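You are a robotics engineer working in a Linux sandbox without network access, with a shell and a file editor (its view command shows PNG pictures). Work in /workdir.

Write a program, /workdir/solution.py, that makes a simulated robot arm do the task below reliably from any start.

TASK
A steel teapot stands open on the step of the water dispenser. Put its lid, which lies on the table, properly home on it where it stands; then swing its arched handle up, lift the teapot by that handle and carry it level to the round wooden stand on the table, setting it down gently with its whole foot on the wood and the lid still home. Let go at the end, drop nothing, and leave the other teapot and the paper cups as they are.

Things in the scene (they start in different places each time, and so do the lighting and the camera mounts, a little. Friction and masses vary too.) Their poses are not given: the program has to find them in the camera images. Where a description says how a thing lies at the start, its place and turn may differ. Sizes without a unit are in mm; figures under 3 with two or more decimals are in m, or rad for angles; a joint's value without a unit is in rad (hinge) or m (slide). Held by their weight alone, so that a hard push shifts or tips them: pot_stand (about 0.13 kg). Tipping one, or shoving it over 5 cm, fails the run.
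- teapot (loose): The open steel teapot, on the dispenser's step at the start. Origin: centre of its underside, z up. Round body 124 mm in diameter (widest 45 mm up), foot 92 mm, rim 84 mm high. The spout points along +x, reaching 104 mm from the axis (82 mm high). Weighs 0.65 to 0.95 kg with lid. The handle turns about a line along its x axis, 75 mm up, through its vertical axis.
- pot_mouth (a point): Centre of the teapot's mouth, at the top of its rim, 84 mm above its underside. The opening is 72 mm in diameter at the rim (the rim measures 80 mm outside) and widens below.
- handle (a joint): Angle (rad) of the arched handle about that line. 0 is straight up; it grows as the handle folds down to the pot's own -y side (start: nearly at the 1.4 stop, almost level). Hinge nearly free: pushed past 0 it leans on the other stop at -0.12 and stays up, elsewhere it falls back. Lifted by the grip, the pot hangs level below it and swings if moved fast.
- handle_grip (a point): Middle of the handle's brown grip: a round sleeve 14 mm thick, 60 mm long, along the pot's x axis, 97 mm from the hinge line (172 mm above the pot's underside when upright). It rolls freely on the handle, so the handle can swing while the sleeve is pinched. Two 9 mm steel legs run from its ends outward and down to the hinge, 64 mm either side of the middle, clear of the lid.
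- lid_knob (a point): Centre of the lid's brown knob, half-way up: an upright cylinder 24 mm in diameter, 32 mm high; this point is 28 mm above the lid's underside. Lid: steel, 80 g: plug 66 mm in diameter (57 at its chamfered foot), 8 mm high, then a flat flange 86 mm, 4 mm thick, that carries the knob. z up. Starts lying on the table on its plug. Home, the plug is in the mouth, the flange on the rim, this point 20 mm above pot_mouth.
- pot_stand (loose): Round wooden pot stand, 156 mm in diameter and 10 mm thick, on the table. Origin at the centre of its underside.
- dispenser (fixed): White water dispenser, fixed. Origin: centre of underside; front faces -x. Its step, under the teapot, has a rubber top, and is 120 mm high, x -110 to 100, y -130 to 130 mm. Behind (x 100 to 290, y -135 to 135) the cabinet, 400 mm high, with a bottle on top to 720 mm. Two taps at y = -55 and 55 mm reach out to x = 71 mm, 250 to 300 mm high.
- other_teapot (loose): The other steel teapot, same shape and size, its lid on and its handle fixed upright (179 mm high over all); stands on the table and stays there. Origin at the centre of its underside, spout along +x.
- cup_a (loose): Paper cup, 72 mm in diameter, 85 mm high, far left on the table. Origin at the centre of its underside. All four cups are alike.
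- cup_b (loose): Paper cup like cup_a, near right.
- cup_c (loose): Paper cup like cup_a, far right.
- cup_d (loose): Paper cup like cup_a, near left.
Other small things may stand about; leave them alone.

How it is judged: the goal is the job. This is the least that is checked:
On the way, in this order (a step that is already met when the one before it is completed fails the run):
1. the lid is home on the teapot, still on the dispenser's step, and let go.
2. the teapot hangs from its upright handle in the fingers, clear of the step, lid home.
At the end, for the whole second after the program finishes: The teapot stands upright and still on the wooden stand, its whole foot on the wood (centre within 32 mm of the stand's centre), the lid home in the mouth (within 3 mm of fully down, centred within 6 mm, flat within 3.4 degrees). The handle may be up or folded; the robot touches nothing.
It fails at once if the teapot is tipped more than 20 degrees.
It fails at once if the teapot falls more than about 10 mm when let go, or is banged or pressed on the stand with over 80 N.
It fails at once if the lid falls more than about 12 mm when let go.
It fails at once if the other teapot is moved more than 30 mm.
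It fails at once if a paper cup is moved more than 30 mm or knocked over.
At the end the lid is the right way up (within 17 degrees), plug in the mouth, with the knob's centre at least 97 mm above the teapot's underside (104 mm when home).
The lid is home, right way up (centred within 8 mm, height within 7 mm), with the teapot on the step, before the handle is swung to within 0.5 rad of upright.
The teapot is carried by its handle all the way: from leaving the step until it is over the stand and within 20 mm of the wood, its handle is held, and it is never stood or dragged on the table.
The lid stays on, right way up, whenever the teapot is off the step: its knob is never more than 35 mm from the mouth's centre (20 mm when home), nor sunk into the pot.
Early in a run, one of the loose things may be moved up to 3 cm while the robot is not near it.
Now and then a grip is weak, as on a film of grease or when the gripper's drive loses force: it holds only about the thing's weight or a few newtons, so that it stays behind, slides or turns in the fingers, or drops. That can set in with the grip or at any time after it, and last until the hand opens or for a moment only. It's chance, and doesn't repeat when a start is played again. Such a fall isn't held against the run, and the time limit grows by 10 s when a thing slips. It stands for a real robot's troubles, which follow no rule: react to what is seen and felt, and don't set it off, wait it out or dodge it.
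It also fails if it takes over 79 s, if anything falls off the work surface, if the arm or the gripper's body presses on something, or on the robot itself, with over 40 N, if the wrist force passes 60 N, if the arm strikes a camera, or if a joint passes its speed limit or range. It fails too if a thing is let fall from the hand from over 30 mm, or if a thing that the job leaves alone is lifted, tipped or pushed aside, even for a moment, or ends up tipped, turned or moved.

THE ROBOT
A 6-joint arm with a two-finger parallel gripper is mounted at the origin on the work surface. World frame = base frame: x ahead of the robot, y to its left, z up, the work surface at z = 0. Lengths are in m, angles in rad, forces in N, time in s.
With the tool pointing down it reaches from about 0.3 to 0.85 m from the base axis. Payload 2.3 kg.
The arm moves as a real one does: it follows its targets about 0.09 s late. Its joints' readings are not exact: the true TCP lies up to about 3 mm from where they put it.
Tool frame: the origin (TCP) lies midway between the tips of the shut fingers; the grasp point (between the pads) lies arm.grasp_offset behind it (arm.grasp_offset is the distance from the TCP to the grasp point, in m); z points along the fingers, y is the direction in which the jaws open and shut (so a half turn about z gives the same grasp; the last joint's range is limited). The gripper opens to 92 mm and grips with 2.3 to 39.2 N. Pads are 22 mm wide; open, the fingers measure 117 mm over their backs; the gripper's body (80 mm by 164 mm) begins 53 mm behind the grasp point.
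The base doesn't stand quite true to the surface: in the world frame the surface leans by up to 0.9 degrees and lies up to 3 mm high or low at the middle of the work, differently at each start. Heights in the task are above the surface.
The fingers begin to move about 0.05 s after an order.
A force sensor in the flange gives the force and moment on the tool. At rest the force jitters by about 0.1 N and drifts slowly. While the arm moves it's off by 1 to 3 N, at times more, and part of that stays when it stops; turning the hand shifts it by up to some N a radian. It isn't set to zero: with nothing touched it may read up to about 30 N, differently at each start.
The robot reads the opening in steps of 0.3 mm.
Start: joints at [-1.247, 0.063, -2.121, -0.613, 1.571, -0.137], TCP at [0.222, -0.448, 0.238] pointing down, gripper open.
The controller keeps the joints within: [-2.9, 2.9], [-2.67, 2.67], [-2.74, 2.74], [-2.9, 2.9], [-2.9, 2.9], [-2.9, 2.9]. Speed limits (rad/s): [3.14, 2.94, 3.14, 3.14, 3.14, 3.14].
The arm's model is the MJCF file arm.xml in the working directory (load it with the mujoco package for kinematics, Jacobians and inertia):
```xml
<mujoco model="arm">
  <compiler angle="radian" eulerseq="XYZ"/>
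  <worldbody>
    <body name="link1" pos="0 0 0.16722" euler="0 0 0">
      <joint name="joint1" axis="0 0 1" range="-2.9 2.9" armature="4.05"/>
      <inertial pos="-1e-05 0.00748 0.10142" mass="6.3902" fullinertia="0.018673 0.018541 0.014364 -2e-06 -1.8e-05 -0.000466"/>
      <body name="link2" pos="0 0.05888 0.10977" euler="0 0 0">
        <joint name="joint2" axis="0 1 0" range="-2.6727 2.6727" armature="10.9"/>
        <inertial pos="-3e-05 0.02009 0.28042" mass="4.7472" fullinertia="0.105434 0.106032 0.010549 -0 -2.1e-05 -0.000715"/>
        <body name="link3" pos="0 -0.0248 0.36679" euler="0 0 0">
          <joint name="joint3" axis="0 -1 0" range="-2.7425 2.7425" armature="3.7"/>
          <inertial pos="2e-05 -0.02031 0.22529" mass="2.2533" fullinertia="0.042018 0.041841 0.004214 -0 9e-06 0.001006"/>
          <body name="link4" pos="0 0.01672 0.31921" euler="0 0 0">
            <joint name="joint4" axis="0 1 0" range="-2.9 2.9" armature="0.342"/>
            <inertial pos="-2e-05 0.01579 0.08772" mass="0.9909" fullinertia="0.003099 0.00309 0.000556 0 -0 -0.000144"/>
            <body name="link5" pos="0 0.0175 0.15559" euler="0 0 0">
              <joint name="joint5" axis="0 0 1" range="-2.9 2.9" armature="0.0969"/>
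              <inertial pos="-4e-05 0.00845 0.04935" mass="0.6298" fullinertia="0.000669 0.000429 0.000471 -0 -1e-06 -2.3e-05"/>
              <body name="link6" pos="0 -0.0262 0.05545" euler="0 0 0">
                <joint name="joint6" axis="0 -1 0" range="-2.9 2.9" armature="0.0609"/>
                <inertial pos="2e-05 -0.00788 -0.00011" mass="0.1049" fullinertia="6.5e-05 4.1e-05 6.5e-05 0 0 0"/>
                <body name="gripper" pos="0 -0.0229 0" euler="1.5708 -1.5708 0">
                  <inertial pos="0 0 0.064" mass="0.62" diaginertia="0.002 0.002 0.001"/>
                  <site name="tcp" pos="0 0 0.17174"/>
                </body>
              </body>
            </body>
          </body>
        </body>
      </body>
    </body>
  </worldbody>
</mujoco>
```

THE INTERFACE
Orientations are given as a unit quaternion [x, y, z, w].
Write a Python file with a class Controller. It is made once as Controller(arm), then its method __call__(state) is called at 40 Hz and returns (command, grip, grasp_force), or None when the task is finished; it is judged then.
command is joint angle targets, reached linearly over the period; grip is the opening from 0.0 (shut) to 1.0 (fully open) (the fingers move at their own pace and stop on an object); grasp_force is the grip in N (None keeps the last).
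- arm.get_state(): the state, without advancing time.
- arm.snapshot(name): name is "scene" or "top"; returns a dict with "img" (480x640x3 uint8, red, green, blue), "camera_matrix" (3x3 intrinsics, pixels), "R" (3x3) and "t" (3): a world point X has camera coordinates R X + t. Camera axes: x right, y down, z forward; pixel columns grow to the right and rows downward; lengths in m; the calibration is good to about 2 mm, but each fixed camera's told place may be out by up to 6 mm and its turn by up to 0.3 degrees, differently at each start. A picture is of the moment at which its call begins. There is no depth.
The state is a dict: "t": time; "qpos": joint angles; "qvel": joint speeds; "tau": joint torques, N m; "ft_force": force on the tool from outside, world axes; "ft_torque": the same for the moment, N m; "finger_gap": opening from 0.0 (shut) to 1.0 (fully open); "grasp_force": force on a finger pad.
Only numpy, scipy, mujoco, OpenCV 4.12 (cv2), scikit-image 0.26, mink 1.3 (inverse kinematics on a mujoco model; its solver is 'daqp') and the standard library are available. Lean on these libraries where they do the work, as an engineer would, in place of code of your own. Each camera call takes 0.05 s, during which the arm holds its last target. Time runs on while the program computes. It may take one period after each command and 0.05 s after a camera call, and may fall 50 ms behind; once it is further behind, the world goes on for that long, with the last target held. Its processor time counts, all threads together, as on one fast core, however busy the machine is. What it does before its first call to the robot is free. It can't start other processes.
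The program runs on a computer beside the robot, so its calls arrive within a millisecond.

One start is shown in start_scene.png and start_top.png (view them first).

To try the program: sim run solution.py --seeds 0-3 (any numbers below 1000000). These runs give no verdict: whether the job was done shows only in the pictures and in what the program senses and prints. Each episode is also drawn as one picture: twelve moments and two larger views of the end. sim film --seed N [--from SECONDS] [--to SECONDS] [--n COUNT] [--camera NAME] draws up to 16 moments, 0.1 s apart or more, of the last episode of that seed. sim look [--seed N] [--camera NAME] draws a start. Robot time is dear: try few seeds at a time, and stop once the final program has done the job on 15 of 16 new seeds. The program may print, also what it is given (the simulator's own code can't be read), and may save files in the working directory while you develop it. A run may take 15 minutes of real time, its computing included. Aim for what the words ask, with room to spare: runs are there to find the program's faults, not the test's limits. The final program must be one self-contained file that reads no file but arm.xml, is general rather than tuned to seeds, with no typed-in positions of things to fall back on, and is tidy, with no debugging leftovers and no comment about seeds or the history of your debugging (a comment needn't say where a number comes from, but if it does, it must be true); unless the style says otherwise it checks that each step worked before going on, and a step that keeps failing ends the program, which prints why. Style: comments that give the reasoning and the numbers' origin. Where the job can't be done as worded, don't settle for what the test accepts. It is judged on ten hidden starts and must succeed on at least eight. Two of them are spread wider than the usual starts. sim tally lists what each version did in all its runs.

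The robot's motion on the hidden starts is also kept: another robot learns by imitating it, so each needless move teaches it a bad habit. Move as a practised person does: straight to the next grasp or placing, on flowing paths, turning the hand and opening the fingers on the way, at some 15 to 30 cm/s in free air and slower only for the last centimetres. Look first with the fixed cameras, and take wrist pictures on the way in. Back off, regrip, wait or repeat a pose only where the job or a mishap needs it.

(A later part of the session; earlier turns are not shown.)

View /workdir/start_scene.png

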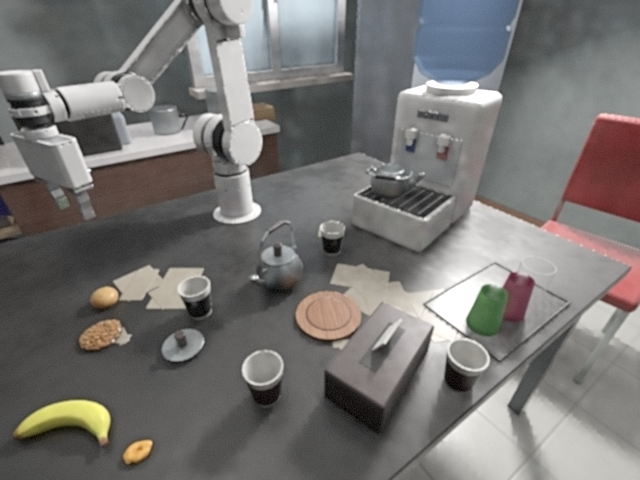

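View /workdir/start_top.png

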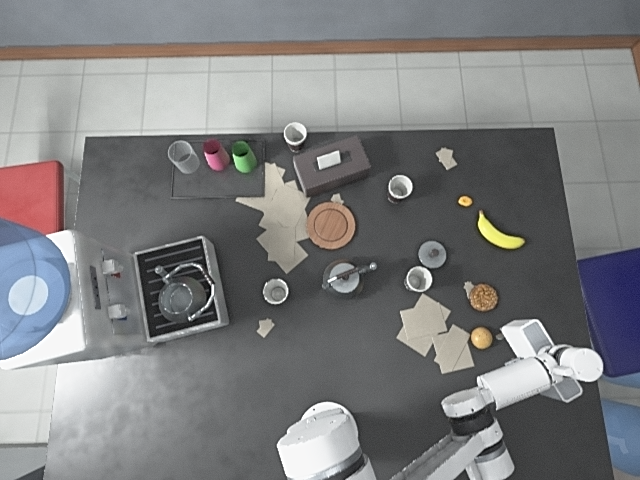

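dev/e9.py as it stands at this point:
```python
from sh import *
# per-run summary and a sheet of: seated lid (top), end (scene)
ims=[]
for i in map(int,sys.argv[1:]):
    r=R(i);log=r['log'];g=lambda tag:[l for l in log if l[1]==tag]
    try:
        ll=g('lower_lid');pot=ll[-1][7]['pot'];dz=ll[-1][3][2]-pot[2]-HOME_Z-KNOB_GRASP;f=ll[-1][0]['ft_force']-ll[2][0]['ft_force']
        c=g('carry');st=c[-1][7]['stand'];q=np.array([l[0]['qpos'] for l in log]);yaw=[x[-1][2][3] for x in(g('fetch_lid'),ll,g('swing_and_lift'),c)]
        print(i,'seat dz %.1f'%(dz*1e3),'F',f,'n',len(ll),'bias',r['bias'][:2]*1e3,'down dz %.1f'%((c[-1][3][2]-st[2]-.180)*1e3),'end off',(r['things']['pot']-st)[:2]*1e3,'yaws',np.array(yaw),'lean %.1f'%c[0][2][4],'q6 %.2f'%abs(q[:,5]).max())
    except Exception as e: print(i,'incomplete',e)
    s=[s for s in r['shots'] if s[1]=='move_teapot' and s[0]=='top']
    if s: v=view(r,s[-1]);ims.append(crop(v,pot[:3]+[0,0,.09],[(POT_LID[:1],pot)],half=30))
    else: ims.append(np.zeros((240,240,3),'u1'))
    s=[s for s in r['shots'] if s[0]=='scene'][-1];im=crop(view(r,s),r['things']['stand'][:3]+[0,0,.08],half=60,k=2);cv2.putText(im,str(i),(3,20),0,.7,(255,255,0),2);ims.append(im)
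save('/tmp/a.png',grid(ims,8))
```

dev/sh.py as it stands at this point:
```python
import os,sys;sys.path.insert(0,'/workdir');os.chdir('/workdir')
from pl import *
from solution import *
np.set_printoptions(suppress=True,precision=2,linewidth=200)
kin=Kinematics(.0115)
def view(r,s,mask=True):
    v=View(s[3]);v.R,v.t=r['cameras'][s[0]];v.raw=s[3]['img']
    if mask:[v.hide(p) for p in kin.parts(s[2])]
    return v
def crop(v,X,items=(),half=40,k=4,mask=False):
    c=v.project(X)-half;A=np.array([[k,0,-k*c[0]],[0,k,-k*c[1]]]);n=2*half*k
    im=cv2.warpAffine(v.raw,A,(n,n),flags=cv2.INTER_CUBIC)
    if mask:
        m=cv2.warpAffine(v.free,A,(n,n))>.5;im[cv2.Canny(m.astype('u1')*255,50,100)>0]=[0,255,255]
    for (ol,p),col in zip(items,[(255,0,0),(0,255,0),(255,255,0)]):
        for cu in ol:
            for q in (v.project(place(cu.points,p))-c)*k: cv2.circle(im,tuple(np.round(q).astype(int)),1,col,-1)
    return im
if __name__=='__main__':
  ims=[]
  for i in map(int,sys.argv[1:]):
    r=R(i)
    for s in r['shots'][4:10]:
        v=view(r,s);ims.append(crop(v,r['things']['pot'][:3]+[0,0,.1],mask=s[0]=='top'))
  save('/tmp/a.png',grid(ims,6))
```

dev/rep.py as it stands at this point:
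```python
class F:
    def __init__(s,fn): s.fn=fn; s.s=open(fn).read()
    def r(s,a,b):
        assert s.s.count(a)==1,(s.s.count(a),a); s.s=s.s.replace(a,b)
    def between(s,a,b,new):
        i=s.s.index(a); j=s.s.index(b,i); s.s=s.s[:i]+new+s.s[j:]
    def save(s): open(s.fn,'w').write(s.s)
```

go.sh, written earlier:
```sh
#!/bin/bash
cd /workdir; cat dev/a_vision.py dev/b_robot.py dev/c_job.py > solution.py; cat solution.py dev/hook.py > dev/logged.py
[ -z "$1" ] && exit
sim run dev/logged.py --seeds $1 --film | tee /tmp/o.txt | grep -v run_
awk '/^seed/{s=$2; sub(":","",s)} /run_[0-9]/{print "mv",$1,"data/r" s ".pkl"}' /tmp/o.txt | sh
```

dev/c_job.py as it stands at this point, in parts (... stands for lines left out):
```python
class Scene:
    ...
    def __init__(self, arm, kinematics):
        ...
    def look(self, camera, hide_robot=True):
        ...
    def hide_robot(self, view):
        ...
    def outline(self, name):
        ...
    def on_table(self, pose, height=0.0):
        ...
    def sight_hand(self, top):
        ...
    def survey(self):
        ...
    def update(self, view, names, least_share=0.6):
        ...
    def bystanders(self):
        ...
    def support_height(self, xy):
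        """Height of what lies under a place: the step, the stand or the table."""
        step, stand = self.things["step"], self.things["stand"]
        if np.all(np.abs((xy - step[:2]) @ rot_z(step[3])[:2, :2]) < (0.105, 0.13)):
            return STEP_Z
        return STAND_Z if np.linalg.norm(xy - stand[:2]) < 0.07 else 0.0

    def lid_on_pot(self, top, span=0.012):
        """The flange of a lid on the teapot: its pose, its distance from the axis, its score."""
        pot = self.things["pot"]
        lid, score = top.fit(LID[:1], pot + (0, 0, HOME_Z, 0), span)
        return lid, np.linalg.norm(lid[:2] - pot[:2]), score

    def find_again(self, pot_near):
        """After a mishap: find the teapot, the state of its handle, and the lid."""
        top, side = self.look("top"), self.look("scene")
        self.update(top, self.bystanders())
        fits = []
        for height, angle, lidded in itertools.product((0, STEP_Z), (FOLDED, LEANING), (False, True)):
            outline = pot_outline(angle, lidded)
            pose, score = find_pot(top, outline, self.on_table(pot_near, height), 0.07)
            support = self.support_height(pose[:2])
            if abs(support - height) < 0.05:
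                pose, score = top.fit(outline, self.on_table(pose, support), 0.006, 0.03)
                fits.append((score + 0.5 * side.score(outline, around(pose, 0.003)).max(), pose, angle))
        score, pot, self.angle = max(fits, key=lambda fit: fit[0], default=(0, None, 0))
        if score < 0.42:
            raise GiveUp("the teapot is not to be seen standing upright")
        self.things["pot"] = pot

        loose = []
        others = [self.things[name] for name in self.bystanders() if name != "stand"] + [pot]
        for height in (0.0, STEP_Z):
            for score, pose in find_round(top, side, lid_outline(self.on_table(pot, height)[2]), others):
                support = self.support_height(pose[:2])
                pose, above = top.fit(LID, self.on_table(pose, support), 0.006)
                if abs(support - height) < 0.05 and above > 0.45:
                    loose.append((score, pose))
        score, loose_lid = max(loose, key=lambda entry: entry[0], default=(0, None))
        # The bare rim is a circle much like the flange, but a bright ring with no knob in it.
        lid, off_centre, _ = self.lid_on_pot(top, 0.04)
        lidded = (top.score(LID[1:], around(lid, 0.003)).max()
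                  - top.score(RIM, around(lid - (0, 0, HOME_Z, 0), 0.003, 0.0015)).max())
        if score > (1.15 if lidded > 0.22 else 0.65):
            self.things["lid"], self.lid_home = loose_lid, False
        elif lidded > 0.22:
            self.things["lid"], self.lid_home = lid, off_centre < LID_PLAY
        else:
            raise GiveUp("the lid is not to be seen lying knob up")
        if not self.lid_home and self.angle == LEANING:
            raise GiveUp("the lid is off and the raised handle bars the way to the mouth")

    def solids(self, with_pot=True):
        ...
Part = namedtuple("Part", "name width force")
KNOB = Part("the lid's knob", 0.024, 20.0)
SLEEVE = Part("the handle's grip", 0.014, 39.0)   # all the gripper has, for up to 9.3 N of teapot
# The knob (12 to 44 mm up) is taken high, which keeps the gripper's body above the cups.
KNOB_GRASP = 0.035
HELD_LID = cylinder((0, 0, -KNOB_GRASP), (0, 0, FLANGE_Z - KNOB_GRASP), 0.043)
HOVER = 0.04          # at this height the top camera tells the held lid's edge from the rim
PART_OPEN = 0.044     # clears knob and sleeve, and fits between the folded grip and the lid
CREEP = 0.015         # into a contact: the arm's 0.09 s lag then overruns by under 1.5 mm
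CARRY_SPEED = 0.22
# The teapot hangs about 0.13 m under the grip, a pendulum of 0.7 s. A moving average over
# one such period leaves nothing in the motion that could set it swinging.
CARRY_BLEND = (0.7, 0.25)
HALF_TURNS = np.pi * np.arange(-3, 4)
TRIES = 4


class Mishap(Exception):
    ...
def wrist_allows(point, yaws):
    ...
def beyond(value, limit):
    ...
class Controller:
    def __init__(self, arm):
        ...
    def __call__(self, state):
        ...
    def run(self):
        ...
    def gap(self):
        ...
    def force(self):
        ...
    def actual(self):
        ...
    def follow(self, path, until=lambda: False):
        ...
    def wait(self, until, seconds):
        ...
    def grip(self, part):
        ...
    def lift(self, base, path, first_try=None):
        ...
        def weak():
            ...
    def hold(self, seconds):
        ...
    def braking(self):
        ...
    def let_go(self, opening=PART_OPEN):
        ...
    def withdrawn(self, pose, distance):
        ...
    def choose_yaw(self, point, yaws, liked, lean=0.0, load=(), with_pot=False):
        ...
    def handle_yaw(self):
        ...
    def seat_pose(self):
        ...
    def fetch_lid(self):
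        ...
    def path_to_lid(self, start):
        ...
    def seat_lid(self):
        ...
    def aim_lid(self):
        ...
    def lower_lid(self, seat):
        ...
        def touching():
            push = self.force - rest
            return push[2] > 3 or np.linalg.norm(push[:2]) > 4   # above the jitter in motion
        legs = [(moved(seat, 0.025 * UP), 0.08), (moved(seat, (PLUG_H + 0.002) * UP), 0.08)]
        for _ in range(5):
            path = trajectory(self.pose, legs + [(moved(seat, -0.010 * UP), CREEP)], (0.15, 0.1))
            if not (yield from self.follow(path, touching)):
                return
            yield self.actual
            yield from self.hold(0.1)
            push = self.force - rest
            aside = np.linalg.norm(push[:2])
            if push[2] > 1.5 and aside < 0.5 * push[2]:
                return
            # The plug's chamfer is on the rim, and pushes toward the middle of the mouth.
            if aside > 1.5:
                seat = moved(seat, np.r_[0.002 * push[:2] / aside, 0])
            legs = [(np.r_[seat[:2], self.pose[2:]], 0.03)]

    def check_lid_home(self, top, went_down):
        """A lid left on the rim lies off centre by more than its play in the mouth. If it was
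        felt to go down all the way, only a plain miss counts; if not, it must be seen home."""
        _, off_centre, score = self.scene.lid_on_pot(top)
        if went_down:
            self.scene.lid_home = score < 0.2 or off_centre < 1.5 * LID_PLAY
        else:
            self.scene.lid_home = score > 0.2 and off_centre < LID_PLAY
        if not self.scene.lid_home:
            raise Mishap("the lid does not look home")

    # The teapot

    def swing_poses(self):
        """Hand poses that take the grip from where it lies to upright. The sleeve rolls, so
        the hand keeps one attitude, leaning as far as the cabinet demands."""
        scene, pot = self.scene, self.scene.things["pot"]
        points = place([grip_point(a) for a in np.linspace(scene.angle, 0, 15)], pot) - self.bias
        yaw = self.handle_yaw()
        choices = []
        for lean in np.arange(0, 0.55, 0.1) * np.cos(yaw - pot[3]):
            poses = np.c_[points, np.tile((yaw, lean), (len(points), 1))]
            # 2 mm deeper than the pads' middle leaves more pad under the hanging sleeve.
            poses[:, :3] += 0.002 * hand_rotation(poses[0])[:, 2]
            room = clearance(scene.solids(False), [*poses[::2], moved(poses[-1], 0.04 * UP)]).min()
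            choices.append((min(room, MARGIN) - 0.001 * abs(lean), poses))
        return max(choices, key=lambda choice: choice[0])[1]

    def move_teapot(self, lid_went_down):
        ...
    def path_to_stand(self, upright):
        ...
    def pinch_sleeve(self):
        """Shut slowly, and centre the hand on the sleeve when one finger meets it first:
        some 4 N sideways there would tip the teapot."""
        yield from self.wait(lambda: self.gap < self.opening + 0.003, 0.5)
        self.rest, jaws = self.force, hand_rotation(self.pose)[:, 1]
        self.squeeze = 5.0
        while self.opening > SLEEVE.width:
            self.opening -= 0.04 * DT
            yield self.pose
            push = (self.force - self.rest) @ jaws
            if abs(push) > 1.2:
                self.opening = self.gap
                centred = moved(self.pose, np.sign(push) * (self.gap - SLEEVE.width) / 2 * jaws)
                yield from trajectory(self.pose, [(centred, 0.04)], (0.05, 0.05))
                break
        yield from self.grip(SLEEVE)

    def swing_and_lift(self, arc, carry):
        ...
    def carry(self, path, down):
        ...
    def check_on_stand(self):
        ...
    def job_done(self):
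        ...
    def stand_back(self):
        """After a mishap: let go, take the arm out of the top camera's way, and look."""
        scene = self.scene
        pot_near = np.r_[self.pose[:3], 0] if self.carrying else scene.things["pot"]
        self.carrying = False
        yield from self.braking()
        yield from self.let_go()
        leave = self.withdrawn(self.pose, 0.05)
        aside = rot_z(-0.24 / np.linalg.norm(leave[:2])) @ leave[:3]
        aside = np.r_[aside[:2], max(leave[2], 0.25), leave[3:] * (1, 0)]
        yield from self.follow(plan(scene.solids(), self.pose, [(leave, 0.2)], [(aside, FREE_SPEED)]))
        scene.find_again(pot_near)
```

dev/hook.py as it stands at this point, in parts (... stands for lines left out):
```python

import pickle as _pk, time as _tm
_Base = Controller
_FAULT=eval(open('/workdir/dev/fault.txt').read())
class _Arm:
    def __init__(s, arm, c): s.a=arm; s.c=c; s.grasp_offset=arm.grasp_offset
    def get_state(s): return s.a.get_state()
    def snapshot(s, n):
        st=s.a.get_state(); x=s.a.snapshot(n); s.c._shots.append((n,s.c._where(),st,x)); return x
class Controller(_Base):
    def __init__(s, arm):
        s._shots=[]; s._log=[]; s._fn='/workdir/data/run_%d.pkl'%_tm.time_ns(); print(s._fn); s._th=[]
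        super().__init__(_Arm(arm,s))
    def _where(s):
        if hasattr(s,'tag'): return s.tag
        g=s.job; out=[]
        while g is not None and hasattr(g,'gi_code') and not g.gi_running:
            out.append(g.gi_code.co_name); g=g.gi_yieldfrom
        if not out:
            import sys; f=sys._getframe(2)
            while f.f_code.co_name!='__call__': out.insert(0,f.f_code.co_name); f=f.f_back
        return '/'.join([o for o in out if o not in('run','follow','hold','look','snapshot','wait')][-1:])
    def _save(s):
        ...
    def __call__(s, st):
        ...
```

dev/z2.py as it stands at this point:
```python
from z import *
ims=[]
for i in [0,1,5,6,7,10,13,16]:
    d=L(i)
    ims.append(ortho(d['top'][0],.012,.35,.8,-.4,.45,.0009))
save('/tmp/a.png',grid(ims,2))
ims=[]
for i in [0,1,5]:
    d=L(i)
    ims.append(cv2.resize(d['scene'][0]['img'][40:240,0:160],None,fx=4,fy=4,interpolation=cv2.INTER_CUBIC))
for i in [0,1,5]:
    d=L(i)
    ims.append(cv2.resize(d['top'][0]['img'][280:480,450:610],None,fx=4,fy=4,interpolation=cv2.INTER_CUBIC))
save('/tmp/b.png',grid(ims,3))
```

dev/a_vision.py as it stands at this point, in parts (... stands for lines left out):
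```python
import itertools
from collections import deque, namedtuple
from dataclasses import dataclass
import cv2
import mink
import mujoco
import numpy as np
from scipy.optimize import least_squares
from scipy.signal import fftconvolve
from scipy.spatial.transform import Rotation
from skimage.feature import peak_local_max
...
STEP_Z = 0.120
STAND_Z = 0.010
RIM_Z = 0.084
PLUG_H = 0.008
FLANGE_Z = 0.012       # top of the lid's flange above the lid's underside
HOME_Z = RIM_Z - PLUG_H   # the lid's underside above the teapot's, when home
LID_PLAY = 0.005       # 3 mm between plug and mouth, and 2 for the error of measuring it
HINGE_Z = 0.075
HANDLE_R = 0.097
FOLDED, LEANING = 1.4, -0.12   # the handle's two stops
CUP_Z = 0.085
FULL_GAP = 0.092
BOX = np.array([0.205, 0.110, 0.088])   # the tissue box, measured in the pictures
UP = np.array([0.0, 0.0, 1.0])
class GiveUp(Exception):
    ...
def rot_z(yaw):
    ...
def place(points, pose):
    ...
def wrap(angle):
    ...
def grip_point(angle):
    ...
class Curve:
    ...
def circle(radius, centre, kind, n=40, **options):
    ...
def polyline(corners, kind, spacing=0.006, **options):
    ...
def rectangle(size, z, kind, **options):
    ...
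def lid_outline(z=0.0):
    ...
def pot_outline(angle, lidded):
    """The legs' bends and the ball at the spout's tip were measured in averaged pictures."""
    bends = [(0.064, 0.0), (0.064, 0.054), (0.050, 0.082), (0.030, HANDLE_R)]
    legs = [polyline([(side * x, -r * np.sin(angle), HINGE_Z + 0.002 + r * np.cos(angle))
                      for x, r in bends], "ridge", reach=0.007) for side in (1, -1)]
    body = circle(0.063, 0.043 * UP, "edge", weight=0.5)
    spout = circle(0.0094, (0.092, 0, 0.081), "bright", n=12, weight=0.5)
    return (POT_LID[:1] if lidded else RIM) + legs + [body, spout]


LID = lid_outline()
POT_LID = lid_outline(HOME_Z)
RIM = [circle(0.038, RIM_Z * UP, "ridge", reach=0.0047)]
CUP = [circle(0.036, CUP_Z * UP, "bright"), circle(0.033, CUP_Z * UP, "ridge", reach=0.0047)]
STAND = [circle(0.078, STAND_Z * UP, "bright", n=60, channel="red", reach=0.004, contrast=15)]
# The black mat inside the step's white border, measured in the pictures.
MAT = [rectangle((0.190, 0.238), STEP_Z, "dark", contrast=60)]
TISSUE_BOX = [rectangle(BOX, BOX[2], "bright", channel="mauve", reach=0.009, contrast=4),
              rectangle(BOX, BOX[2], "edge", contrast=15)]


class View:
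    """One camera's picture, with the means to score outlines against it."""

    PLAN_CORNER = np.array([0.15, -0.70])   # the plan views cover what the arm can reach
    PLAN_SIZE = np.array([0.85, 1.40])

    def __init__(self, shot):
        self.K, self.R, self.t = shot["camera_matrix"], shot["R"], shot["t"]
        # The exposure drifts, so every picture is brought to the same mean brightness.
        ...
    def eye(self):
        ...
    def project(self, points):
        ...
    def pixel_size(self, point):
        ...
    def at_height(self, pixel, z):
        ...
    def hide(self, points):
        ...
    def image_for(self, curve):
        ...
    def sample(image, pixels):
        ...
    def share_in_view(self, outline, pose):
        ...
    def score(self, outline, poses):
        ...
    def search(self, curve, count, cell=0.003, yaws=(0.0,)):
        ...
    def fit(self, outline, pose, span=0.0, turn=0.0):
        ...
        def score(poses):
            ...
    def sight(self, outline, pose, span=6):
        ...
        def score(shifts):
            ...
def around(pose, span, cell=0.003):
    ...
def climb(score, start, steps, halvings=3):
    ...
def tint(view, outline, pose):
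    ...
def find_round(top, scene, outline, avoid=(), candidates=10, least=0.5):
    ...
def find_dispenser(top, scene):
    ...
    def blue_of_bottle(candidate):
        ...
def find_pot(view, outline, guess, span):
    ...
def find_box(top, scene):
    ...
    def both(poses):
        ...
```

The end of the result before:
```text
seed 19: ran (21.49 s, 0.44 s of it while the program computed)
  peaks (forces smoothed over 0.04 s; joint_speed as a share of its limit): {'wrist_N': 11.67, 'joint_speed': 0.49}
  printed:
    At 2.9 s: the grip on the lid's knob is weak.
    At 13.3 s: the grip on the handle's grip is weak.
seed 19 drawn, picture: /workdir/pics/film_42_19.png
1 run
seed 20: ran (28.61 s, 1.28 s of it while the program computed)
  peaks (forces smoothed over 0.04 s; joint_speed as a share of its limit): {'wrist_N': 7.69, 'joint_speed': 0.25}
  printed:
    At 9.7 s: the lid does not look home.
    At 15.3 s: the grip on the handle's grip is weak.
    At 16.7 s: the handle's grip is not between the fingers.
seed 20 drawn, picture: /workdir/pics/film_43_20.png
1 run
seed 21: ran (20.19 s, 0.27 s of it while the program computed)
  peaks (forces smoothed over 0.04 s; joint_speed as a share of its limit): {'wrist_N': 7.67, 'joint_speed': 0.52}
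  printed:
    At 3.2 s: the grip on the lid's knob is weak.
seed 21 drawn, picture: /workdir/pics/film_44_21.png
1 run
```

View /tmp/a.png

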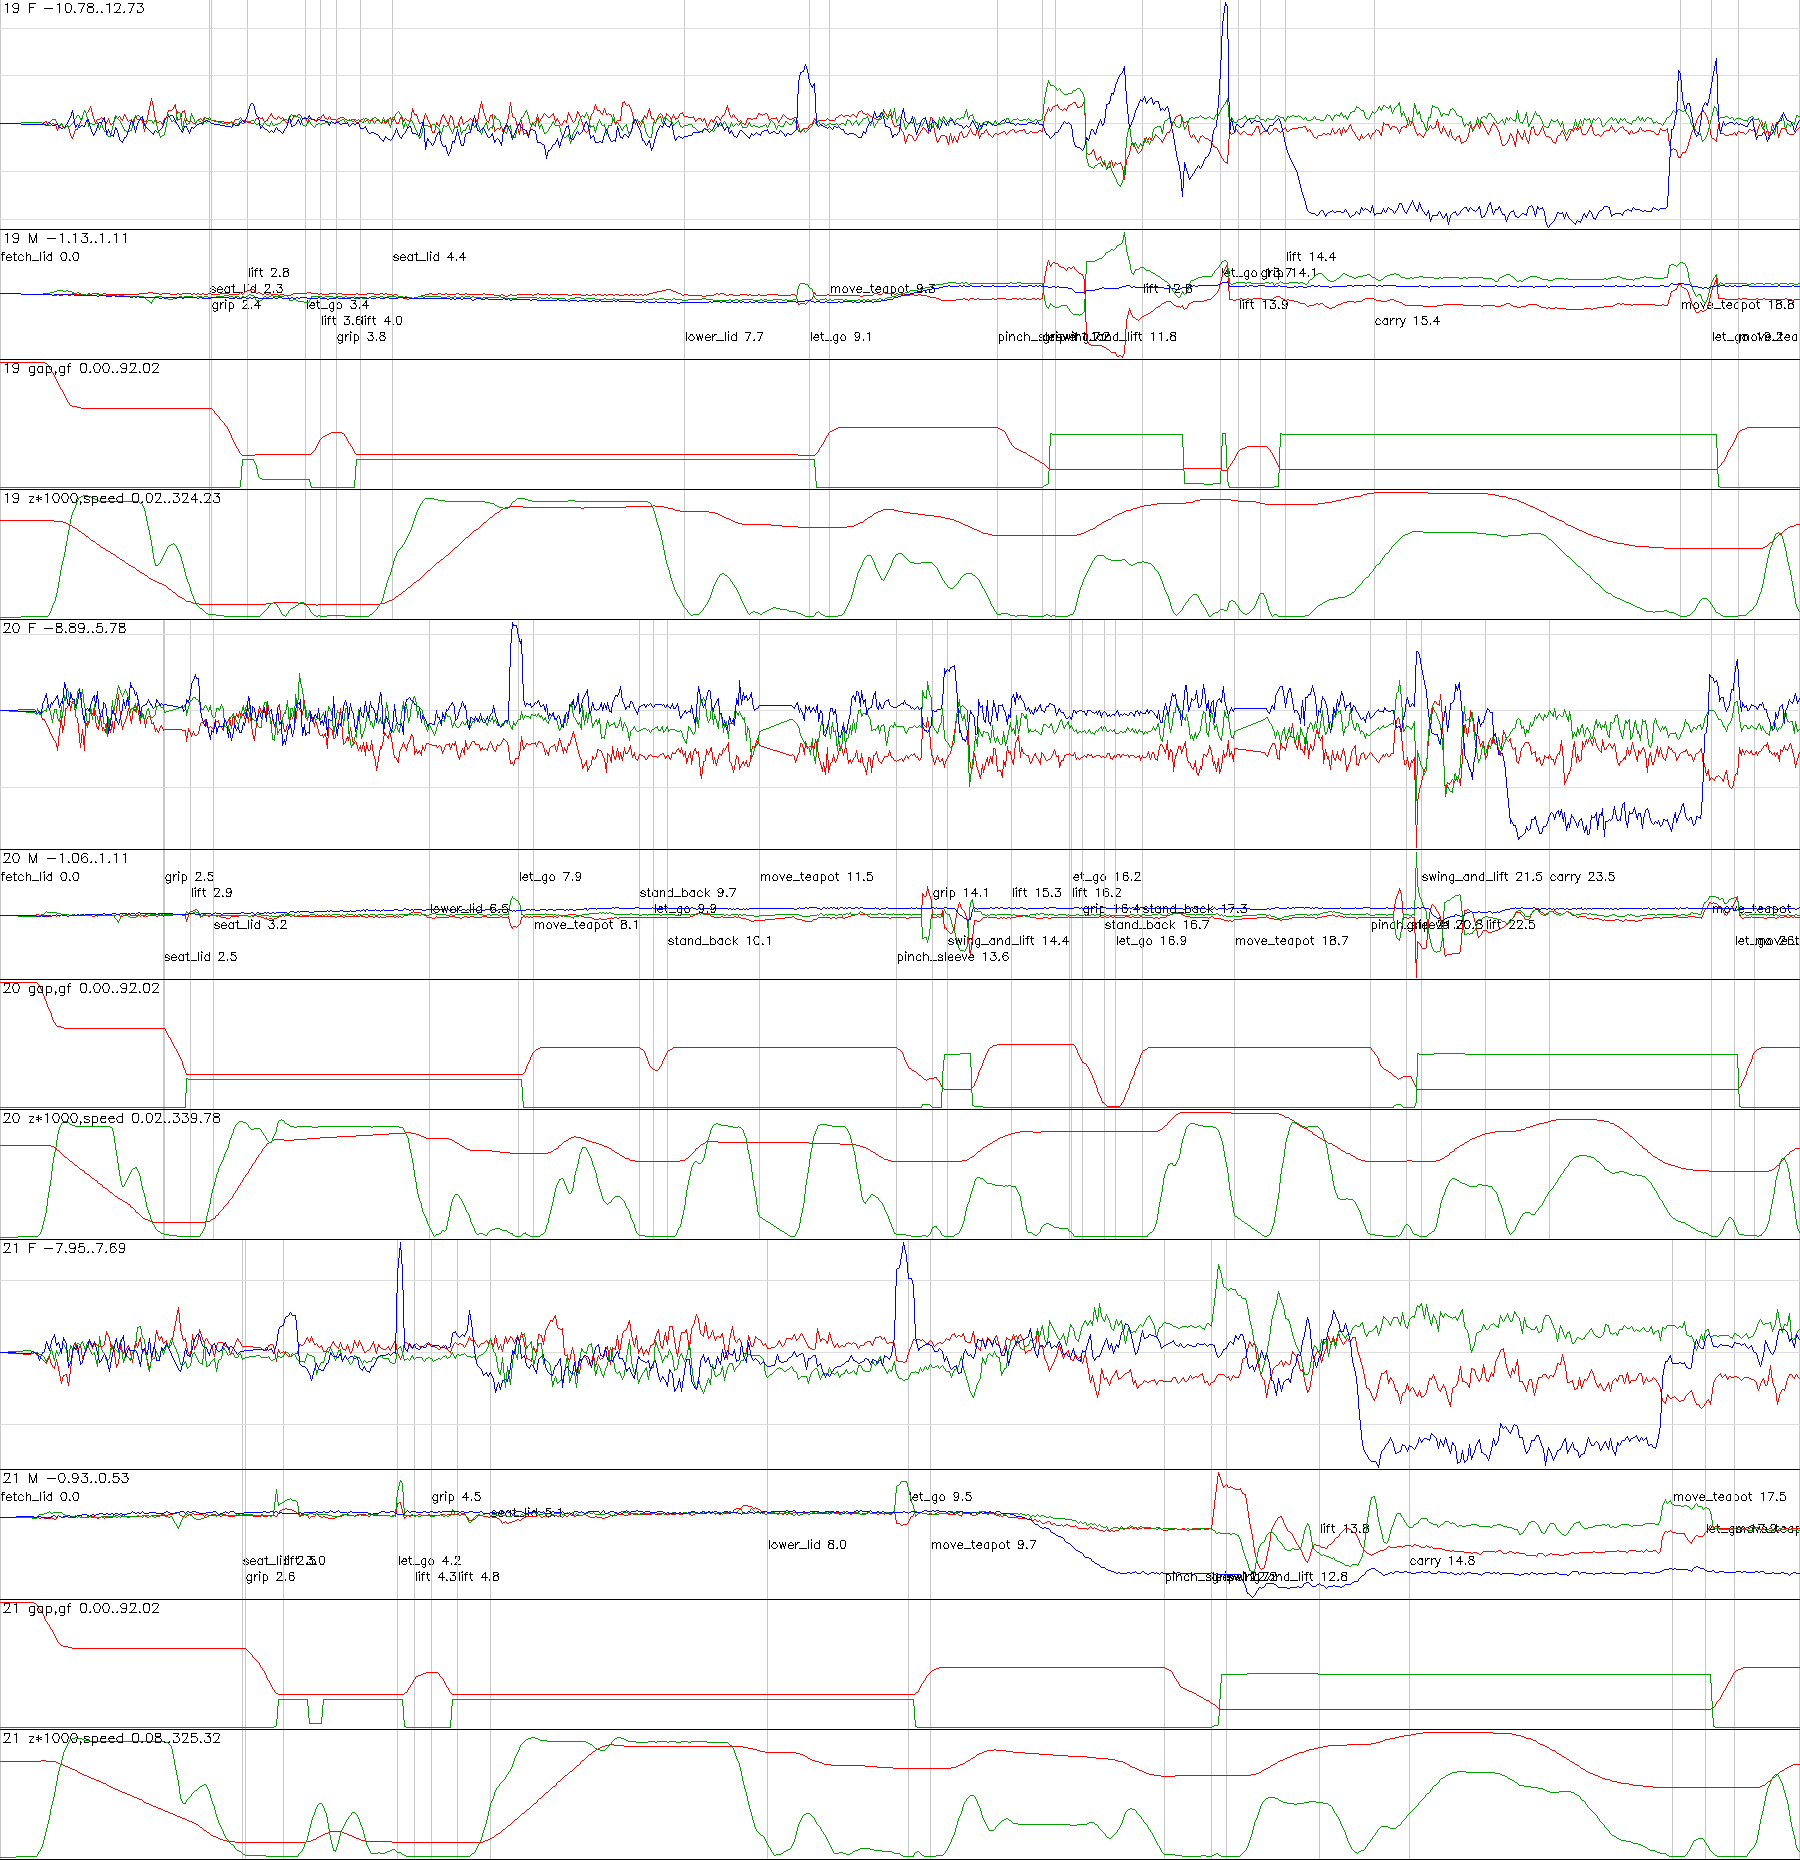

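```bash
cd /workdir/dev; echo None > fault.txt; python e9.py 19 20 21; cat > e12.py <<'E'
from sh import *
ims=[]
for i in list(range(5,22)):
    r=R(i);s=[s for s in r['shots'] if s[1]=='move_teapot' and s[0]=='top'][0];v=view(r,s)
    pot=[l for l in r['log'] if l[0]['t']<s[2]['t']][-1][7]['pot'];p0=pot+[0,0,HOME_Z,0]
    p,q=v.fit(LID[:1],p0,.012);G=around(p0,.004,.001);G=G[np.linalg.norm(G[:,:2]-p0[:2],axis=1)<.004]
    print(i,(p-p0)[:2]*1e3,'best %.2f home %.2f share %.2f'%(q,v.score(LID[:1],G).max(),v.share_in_view(LID[:1],p0)))
    if i in(17,20):ims+=[crop(v,p0[:3],[(LID[:1],p0),(LID[:1],p)],half=30,k=6)]
save('/tmp/a.png',grid(ims,2))
E
python e12.py
```

View /tmp/a.png

```text
19 seat dz 0.4 F [-1.21 -0.3   6.54] n 54 bias [-4.68 -0.13] down dz -1.4 end off [-3.56 -1.5 ] yaws [-1.3  -1.52 -0.5  -0.5 ] lean 0.1 q6 2.24
20 seat dz 0.8 F [-0.89  0.42  5.6 ] n 52 bias [-0.03  3.49] down dz 0.4 end off [0.   3.38] yaws [-1.   -0.82 -0.73 -0.73] lean 0.0 q6 1.32
21 seat dz -0.8 F [-1.21 -0.75  6.82] n 57 bias [0.21 4.47] down dz 0.4 end off [1.5  2.63] yaws [-1.4  -1.78  0.04  0.04] lean 0.2 q6 2.18
5 [1.5  1.13] best 0.29 home 0.29 share 0.35
6 [-0.75  0.75] best 0.32 home 0.32 share 0.54
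7 [1.12 3.75] best 0.18 home 0.18 share 0.25
8 [-0.94  3.94] best 0.45 home 0.45 share 0.59
9 [-0.94 -0.75] best 0.34 home 0.34 share 0.42
10 [-0.19  0.  ] best 0.48 home 0.48 share 0.77
11 [-1.5  -0.94] best 0.27 home 0.27 share 0.35
12 [0.   2.06] best 0.57 home 0.57 share 0.71
13 [2.62 2.06] best 0.24 home 0.24 share 0.29
14 [-1.88 -0.56] best 0.70 home 0.70 share 0.88
15 [-0.19  1.12] best 0.57 home 0.57 share 0.73
16 [-0.37  0.  ] best 0.53 home 0.53 share 0.68
17 [2.25 5.06] best 0.44 home 0.42 share 0.69
18 [-0.19  1.12] best 0.68 home 0.68 share 0.97
19 [1.5  0.38] best 0.30 home 0.29 share 0.34
20 [ 6.38 11.44] best 0.22 home 0.18 share 0.22
21 [0.56 2.63] best 0.54 home 0.54 share 0.73
```

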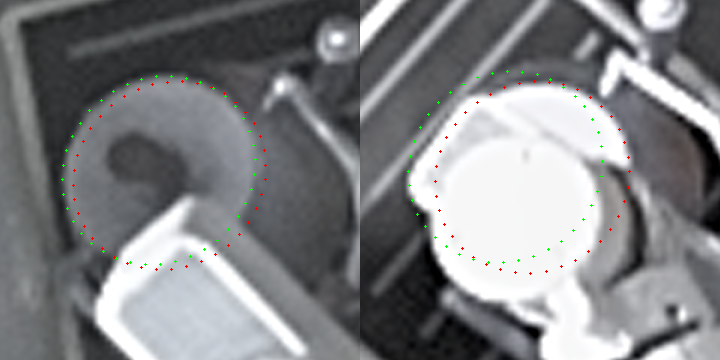

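```bash
cd /workdir/dev; python - <<'E'
from rep import F
f=F('c_job.py')
f.between("    def check_lid_home","    # The teapot\n",'''    def check_lid_home(self, top, went_down):
        """A lid left on the rim lies off centre by more than its play in the mouth, and then
        fits clearly better there. The hand may hide most of it; if it was not felt to go
        down all the way, that will not do, and it must be seen in its place."""
        scene = self.scene
        places = around(scene.things["pot"] + (0, 0, HOME_Z, 0), 0.015, 0.001)
        scores = top.score(LID[:1], places)
        at_home = scores[np.linalg.norm(places[:, :2] - scene.things["pot"][:2], axis=1) < LID_PLAY].max()
        scene.lid_home = scores.max() < at_home + 0.08 and (went_down or at_home > 0.3)
        if not scene.lid_home:
            raise Mishap("the lid does not look home")

''')
f.between("    def lid_on_pot","    def find_again","")
f.r("        lid, off_centre, _ = self.lid_on_pot(top, 0.04)\n","        lid, _ = top.fit(LID[:1], pot + (0, 0, HOME_Z, 0), 0.04)\n")
f.r("lid, off_centre < LID_PLAY","lid, np.linalg.norm(lid[:2] - pot[:2]) < LID_PLAY")
f.r("        self.squeeze = 5.0\n","        self.squeeze, centred = 5.0, None\n")
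f.r("if abs(push) > 1.2:","if centred is None and abs(push) > 1.2:")
f.r("(0.05, 0.05))\n                break\n","(0.05, 0.05))\n")
f.save()
f=F('hook.py')
f.r("    def _where(s):","""    def aim_lid(s):
        p=super().aim_lid()
        if _MISS and not hasattr(s,'_m'): s._m=1; p=moved(p,_MISS)
        return p
    def _where(s):""")
f.r("_Base = Controller","_Base = Controller\n_MISS=eval(open('/workdir/dev/miss.txt').read())")
f.save()
E
echo "(0.005,-0.003,0)" > miss.txt; ./go.sh 22;echo "(-0.006,0.009,0)" > miss.txt; ./go.sh 23; echo None > miss.txt;  python e9.py 22 23; python pl.py 22:5:12 23:5:19
cat > e13.py <<'E'
from sh import *
ims=[]
for i in(17,23):
  r=R(i)
  for s in r['shots']:
    if s[1] in('find_again',) or s is r['shots'][0]or s is r['shots'][-1]:
        v=view(r,s);p=r['log'][0][7]['pot'] if s is not r['shots'][-1] else r['things']['pot'];ims.append(crop(v,p[:3]+[0,0,.08],[(RIM if s[2]['t']<1 else POT_LID[:1],p)],half=30,k=7))
save('/tmp/b.png',grid(ims,4))
E
python e13.py
```

View /tmp/a.png

View /tmp/b.png

```text
seed 22: ran (20.03 s, 0.58 s of it while the program computed)
  peaks (forces smoothed over 0.04 s; joint_speed as a share of its limit): {'wrist_N': 7.16, 'joint_speed': 0.51}
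  printed:
seed 22 drawn, picture: /workdir/pics/film_45_22.png
1 run
seed 23: ran (27.26 s, 0.83 s of it while the program computed)
  peaks (forces smoothed over 0.04 s; joint_speed as a share of its limit): {'wrist_N': 9.69, 'joint_speed': 0.28}
  printed:
    At 10.0 s: the lid does not look home.
    At 14.5 s: the grip on the lid's knob is weak.
seed 23 drawn, picture: /workdir/pics/film_46_23.png
1 run
22 seat dz 2.4 F [-1.58  2.36  3.44] n 72 bias [-2.54  1.22] down dz 0.6 end off [-3.56 -2.44] yaws [-1.   -0.98  0.31  0.11] lean 0.1 q6 1.53
23 seat dz 1.3 F [-0.83 -0.29  4.47] n 116 bias [-0.84  0.5 ] down dz 1.1 end off [-4.31 -1.69] yaws [-1.   -0.93 -1.09 -1.09] lean 0.0 q6 1.63
```

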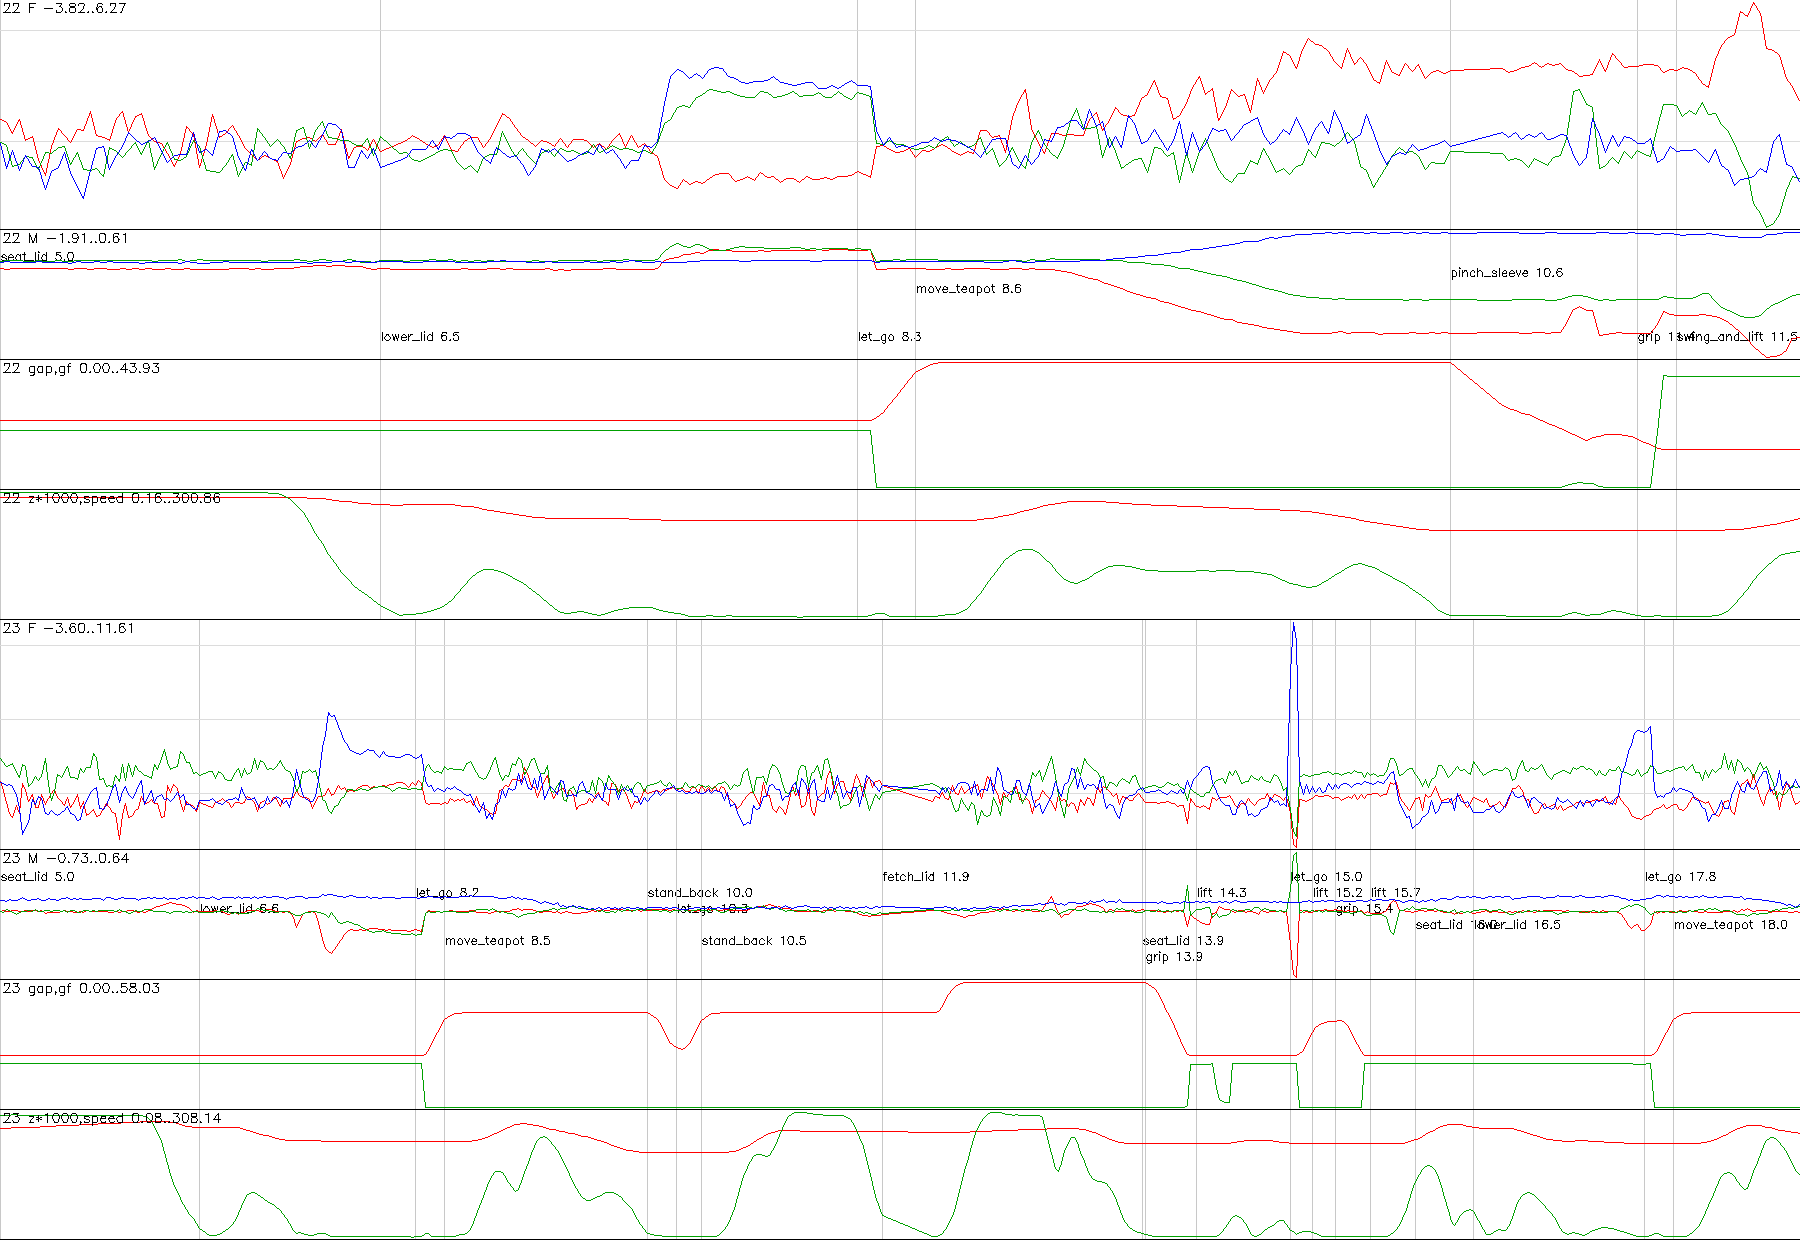

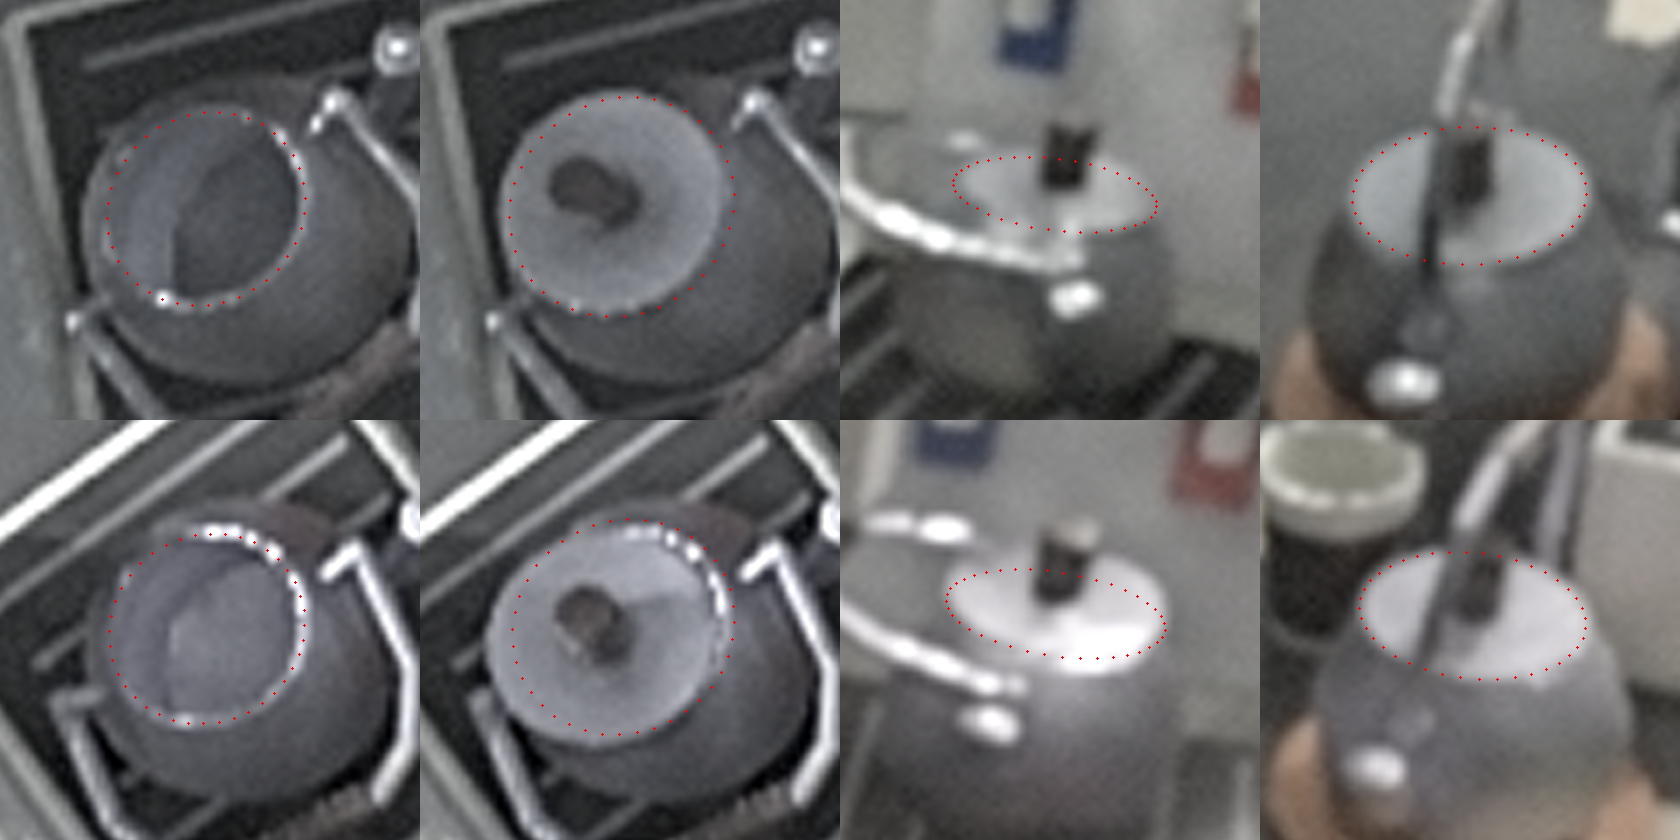

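```bash
cd /workdir/dev; python - <<'E'
from rep import F
f=F('c_job.py')
f.r('''                seat = moved(seat, np.r_[0.002 * push[:2] / aside, 0])
            legs = [(np.r_[seat[:2], self.pose[2:]], 0.03)]
''','''                shift = np.r_[0.002 * push[:2] / aside, 0]
                seat = moved(seat, shift)
                yield from self.follow(trajectory(self.pose, [(moved(self.pose, shift), 0.04)], (0.05, 0.05)))
                yield from self.hold(0.075)
            legs = []
''')
f.r("np.arange(0, 0.55, 0.1)","np.arange(0, 0.65, 0.1)")
f.r("min(room, MARGIN) - 0.001 * abs(lean)","min(room, 0.018) - 0.001 * abs(lean)")
f.save()
f=F('a_vision.py');f.r("[0.15, -0.70]","[0.15, -0.65]");f.r("[0.85, 1.40]","[0.85, 1.45]");f.save()
E
./go.sh; cat > stress.py <<'E'
from sh import *
import time
q0=L(0)['state']['qpos'];rng=np.random.default_rng(int(sys.argv[1]));U=rng.uniform
class A: grasp_offset=.0115
bad=0;N=0;T=[]
while N<120:
    step=np.array([U(.33,.6),U(.24,.52),0,U(1.3,2.7)])
    pot=np.r_[place((U(-.05,.02),U(-.07,.07),.12),step),step[3]+np.radians(U(190,350))]
    th={'step':step,'pot':pot};rad={'stand':.078,'lid':.043,'other':.075}
    for k,c in enumerate([(.44,.13),(.38,-.3),(.73,.13),(.73,-.22)]): th[f'cup {k}']=np.array([c[0]+U(-.06,.06),c[1]+U(-.06,.06),0,0]);rad[f'cup {k}']=.036
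    for k in('stand','lid','other'): th[k]=np.array([U(.34,.72),U(-.4,.25),0,0])
    ks=list(rad)
    if any(np.linalg.norm(th[a][:2]-th[b][:2])<rad[a]+rad[b]+.015 for a,b in itertools.combinations(ks,2)):continue
    def sd(p):
        l=(p[:2]-step[:2])@rot_z(step[3])[:2,:2];return np.linalg.norm((abs(l-[.095,0])-[.2,.135]).clip(0))
    if any(sd(th[k])<rad[k]+.02 for k in ks):continue
    N+=1;c=Controller(A());s=c.scene;s.things=th;s.box=None;c.kinematics.ordered.update(q0);p,Rt=kin.frame(q0);c.pose=np.r_[p,np.arctan2(Rt[1,0],Rt[0,0]),0]
    out={};Q=[q0]
    def go(n,path,load=(),wp=True):
        out[n]=clearance(s.solids(wp),path,load).min()*1e3
        for p in path:Q.append(c.kinematics.solve(p))
        c.pose=path[-1]
    try:
        t=time.time();pa=c.path_to_lid(c.pose);T.append(time.time()-t);go('pick',pa)
        seat=c.seat_pose();hover=moved(seat,HOVER*UP)
        go('lid',plan(s.solids(),c.pose,[(moved(c.pose,.04*UP),.15)],[(moved(hover,.015*UP),.3),(hover,.12)],HELD_LID))
        go('seat',trajectory(c.pose,[(seat,.08)]),wp=False);arc=c.swing_poses()
        go('toh',plan(s.solids(False),c.pose,[(moved(c.pose,.045*UP),.15)],[(c.withdrawn(arc[0],.045),.22),(arc[0],.1)],speed=.22),wp=False)
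        go('swing',trajectory(arc[0],[(p,.14) for p in arc[1:]]),wp=False)
        path,down=c.path_to_stand(arc[-1]);load=POT@rot_z(pot[3]-arc[0,3]).T-grip_point(0)
        go('carry',path,wp=False);out['load']=clearance(s.solids(False),path[32:],load).min()*1e3
        Q=np.array(Q);v=abs(np.diff(Q,axis=0)).max()*40
        if min(out.values())<5 or v>2.7 or abs(Q[:,5]).max()>2.85: print(N,{k:round(float(x)) for k,x in out.items() if x<5},'v %.1f q6 %.2f'%(v,abs(Q[:,5]).max()),'potx %.0f'%(((pot-step)[:2]@rot_z(step[3])[:2,0])*1e3-5),'lid-other %.0f stand-other %.0f lid-step %.0f'%tuple(1e3*x for x in(np.linalg.norm((th['lid']-th['other'])[:2]),np.linalg.norm((th['stand']-th['other'])[:2]),sd(th['lid']))))
    except Exception as e: print(N,'FAIL',repr(e),list(out),step,pot,th['lid'],th['stand'])
print(np.percentile(T,[50,90,100]))
E
OMP_NUM_THREADS=1 python stress.py 0
```

```text
7 FAIL GiveUp("the place is out of the arm's reach") ['pick', 'lid', 'seat', 'toh', 'swing', 'carry'] [0.33 0.45 0.   1.88] [0.36 0.48 0.12 6.33] [ 0.63 -0.12  0.    0.  ] [ 0.71 -0.4   0.    0.  ]
25 FAIL GiveUp("the place is out of the arm's reach") ['pick', 'lid', 'seat', 'toh'] [0.51 0.45 0.   1.87] [0.54 0.47 0.12 7.65] [ 0.65 -0.37  0.    0.  ] [ 0.53 -0.16  0.    0.  ]
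38 FAIL GiveUp("the place is out of the arm's reach") ['pick', 'lid', 'seat', 'toh'] [0.42 0.43 0.   2.55] [0.42 0.46 0.12 8.36] [ 0.5  -0.06  0.    0.  ] [0.6 0.1 0.  0. ]
42 FAIL GiveUp("the place is out of the arm's reach") ['pick'] [0.49 0.41 0.   1.53] [0.43 0.42 0.12 7.03] [0.34 0.06 0.   0.  ] [ 0.58 -0.39  0.    0.  ]
46 {'pick': 3, 'lid': 3} v 1.1 q6 1.33 potx -34 lid-other 147 stand-other 355 lid-step 346
48 FAIL GiveUp('there is no clear way for the hand') ['pick', 'lid', 'seat', 'toh', 'swing'] [0.48 0.42 0.   2.68] [0.52 0.43 0.12 7.86] [ 0.67 -0.08  0.    0.  ] [0.34 0.22 0.   0.  ]
49 {'pick': -5, 'lid': -5} v 1.6 q6 2.18 potx -16 lid-other 142 stand-other 302 lid-step 612
53 {'pick': -4, 'lid': -4} v 1.5 q6 1.46 potx -51 lid-other 140 stand-other 259 lid-step 537
59 {'pick': -4, 'lid': -4} v 1.9 q6 2.25 potx 5 lid-other 136 stand-other 213 lid-step 671
61 FAIL GiveUp("the place is out of the arm's reach") ['pick', 'lid', 'seat', 'toh'] [0.56 0.34 0.   2.46] [0.58 0.37 0.12 8.1 ] [ 0.69 -0.04  0.    0.  ] [0.54 0.03 0.   0.  ]
68 {'load': 2} v 1.1 q6 1.43 potx -22 lid-other 480 stand-other 368 lid-step 576
73 FAIL GiveUp("the place is out of the arm's reach") ['pick'] [0.38 0.38 0.   1.31] [0.41 0.33 0.12 5.4 ] [0.36 0.1  0.   0.  ] [ 0.65 -0.02  0.    0.  ]
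74 FAIL GiveUp("the place is out of the arm's reach") ['pick'] [0.6  0.43 0.   2.56] [0.57 0.38 0.12 6.47] [0.36 0.22 0.   0.  ] [ 0.41 -0.06  0.    0.  ]
93 FAIL GiveUp("the place is out of the arm's reach") ['pick'] [0.4  0.42 0.   1.84] [0.44 0.42 0.12 7.9 ] [ 0.34 -0.08  0.    0.  ] [ 0.72 -0.04  0.    0.  ]
103 FAIL GiveUp("the place is out of the arm's reach") ['pick'] [0.35 0.45 0.   1.7 ] [0.31 0.4  0.12 6.67] [0.34 0.03 0.   0.  ] [0.66 0.08 0.   0.  ]
109 {'load': 5} v 1.8 q6 1.61 potx 10 lid-other 410 stand-other 171 lid-step 223
112 {'pick': 4, 'lid': 4} v 1.6 q6 1.72 potx -31 lid-other 148 stand-other 309 lid-step 497
120 FAIL GiveUp("the place is out of the arm's reach") ['pick'] [0.51 0.48 0.   2.63] [0.56 0.48 0.12 6.49] [ 0.34 -0.05  0.    0.  ] [ 0.66 -0.39  0.    0.  ]
[0.02 0.11 0.18]
```

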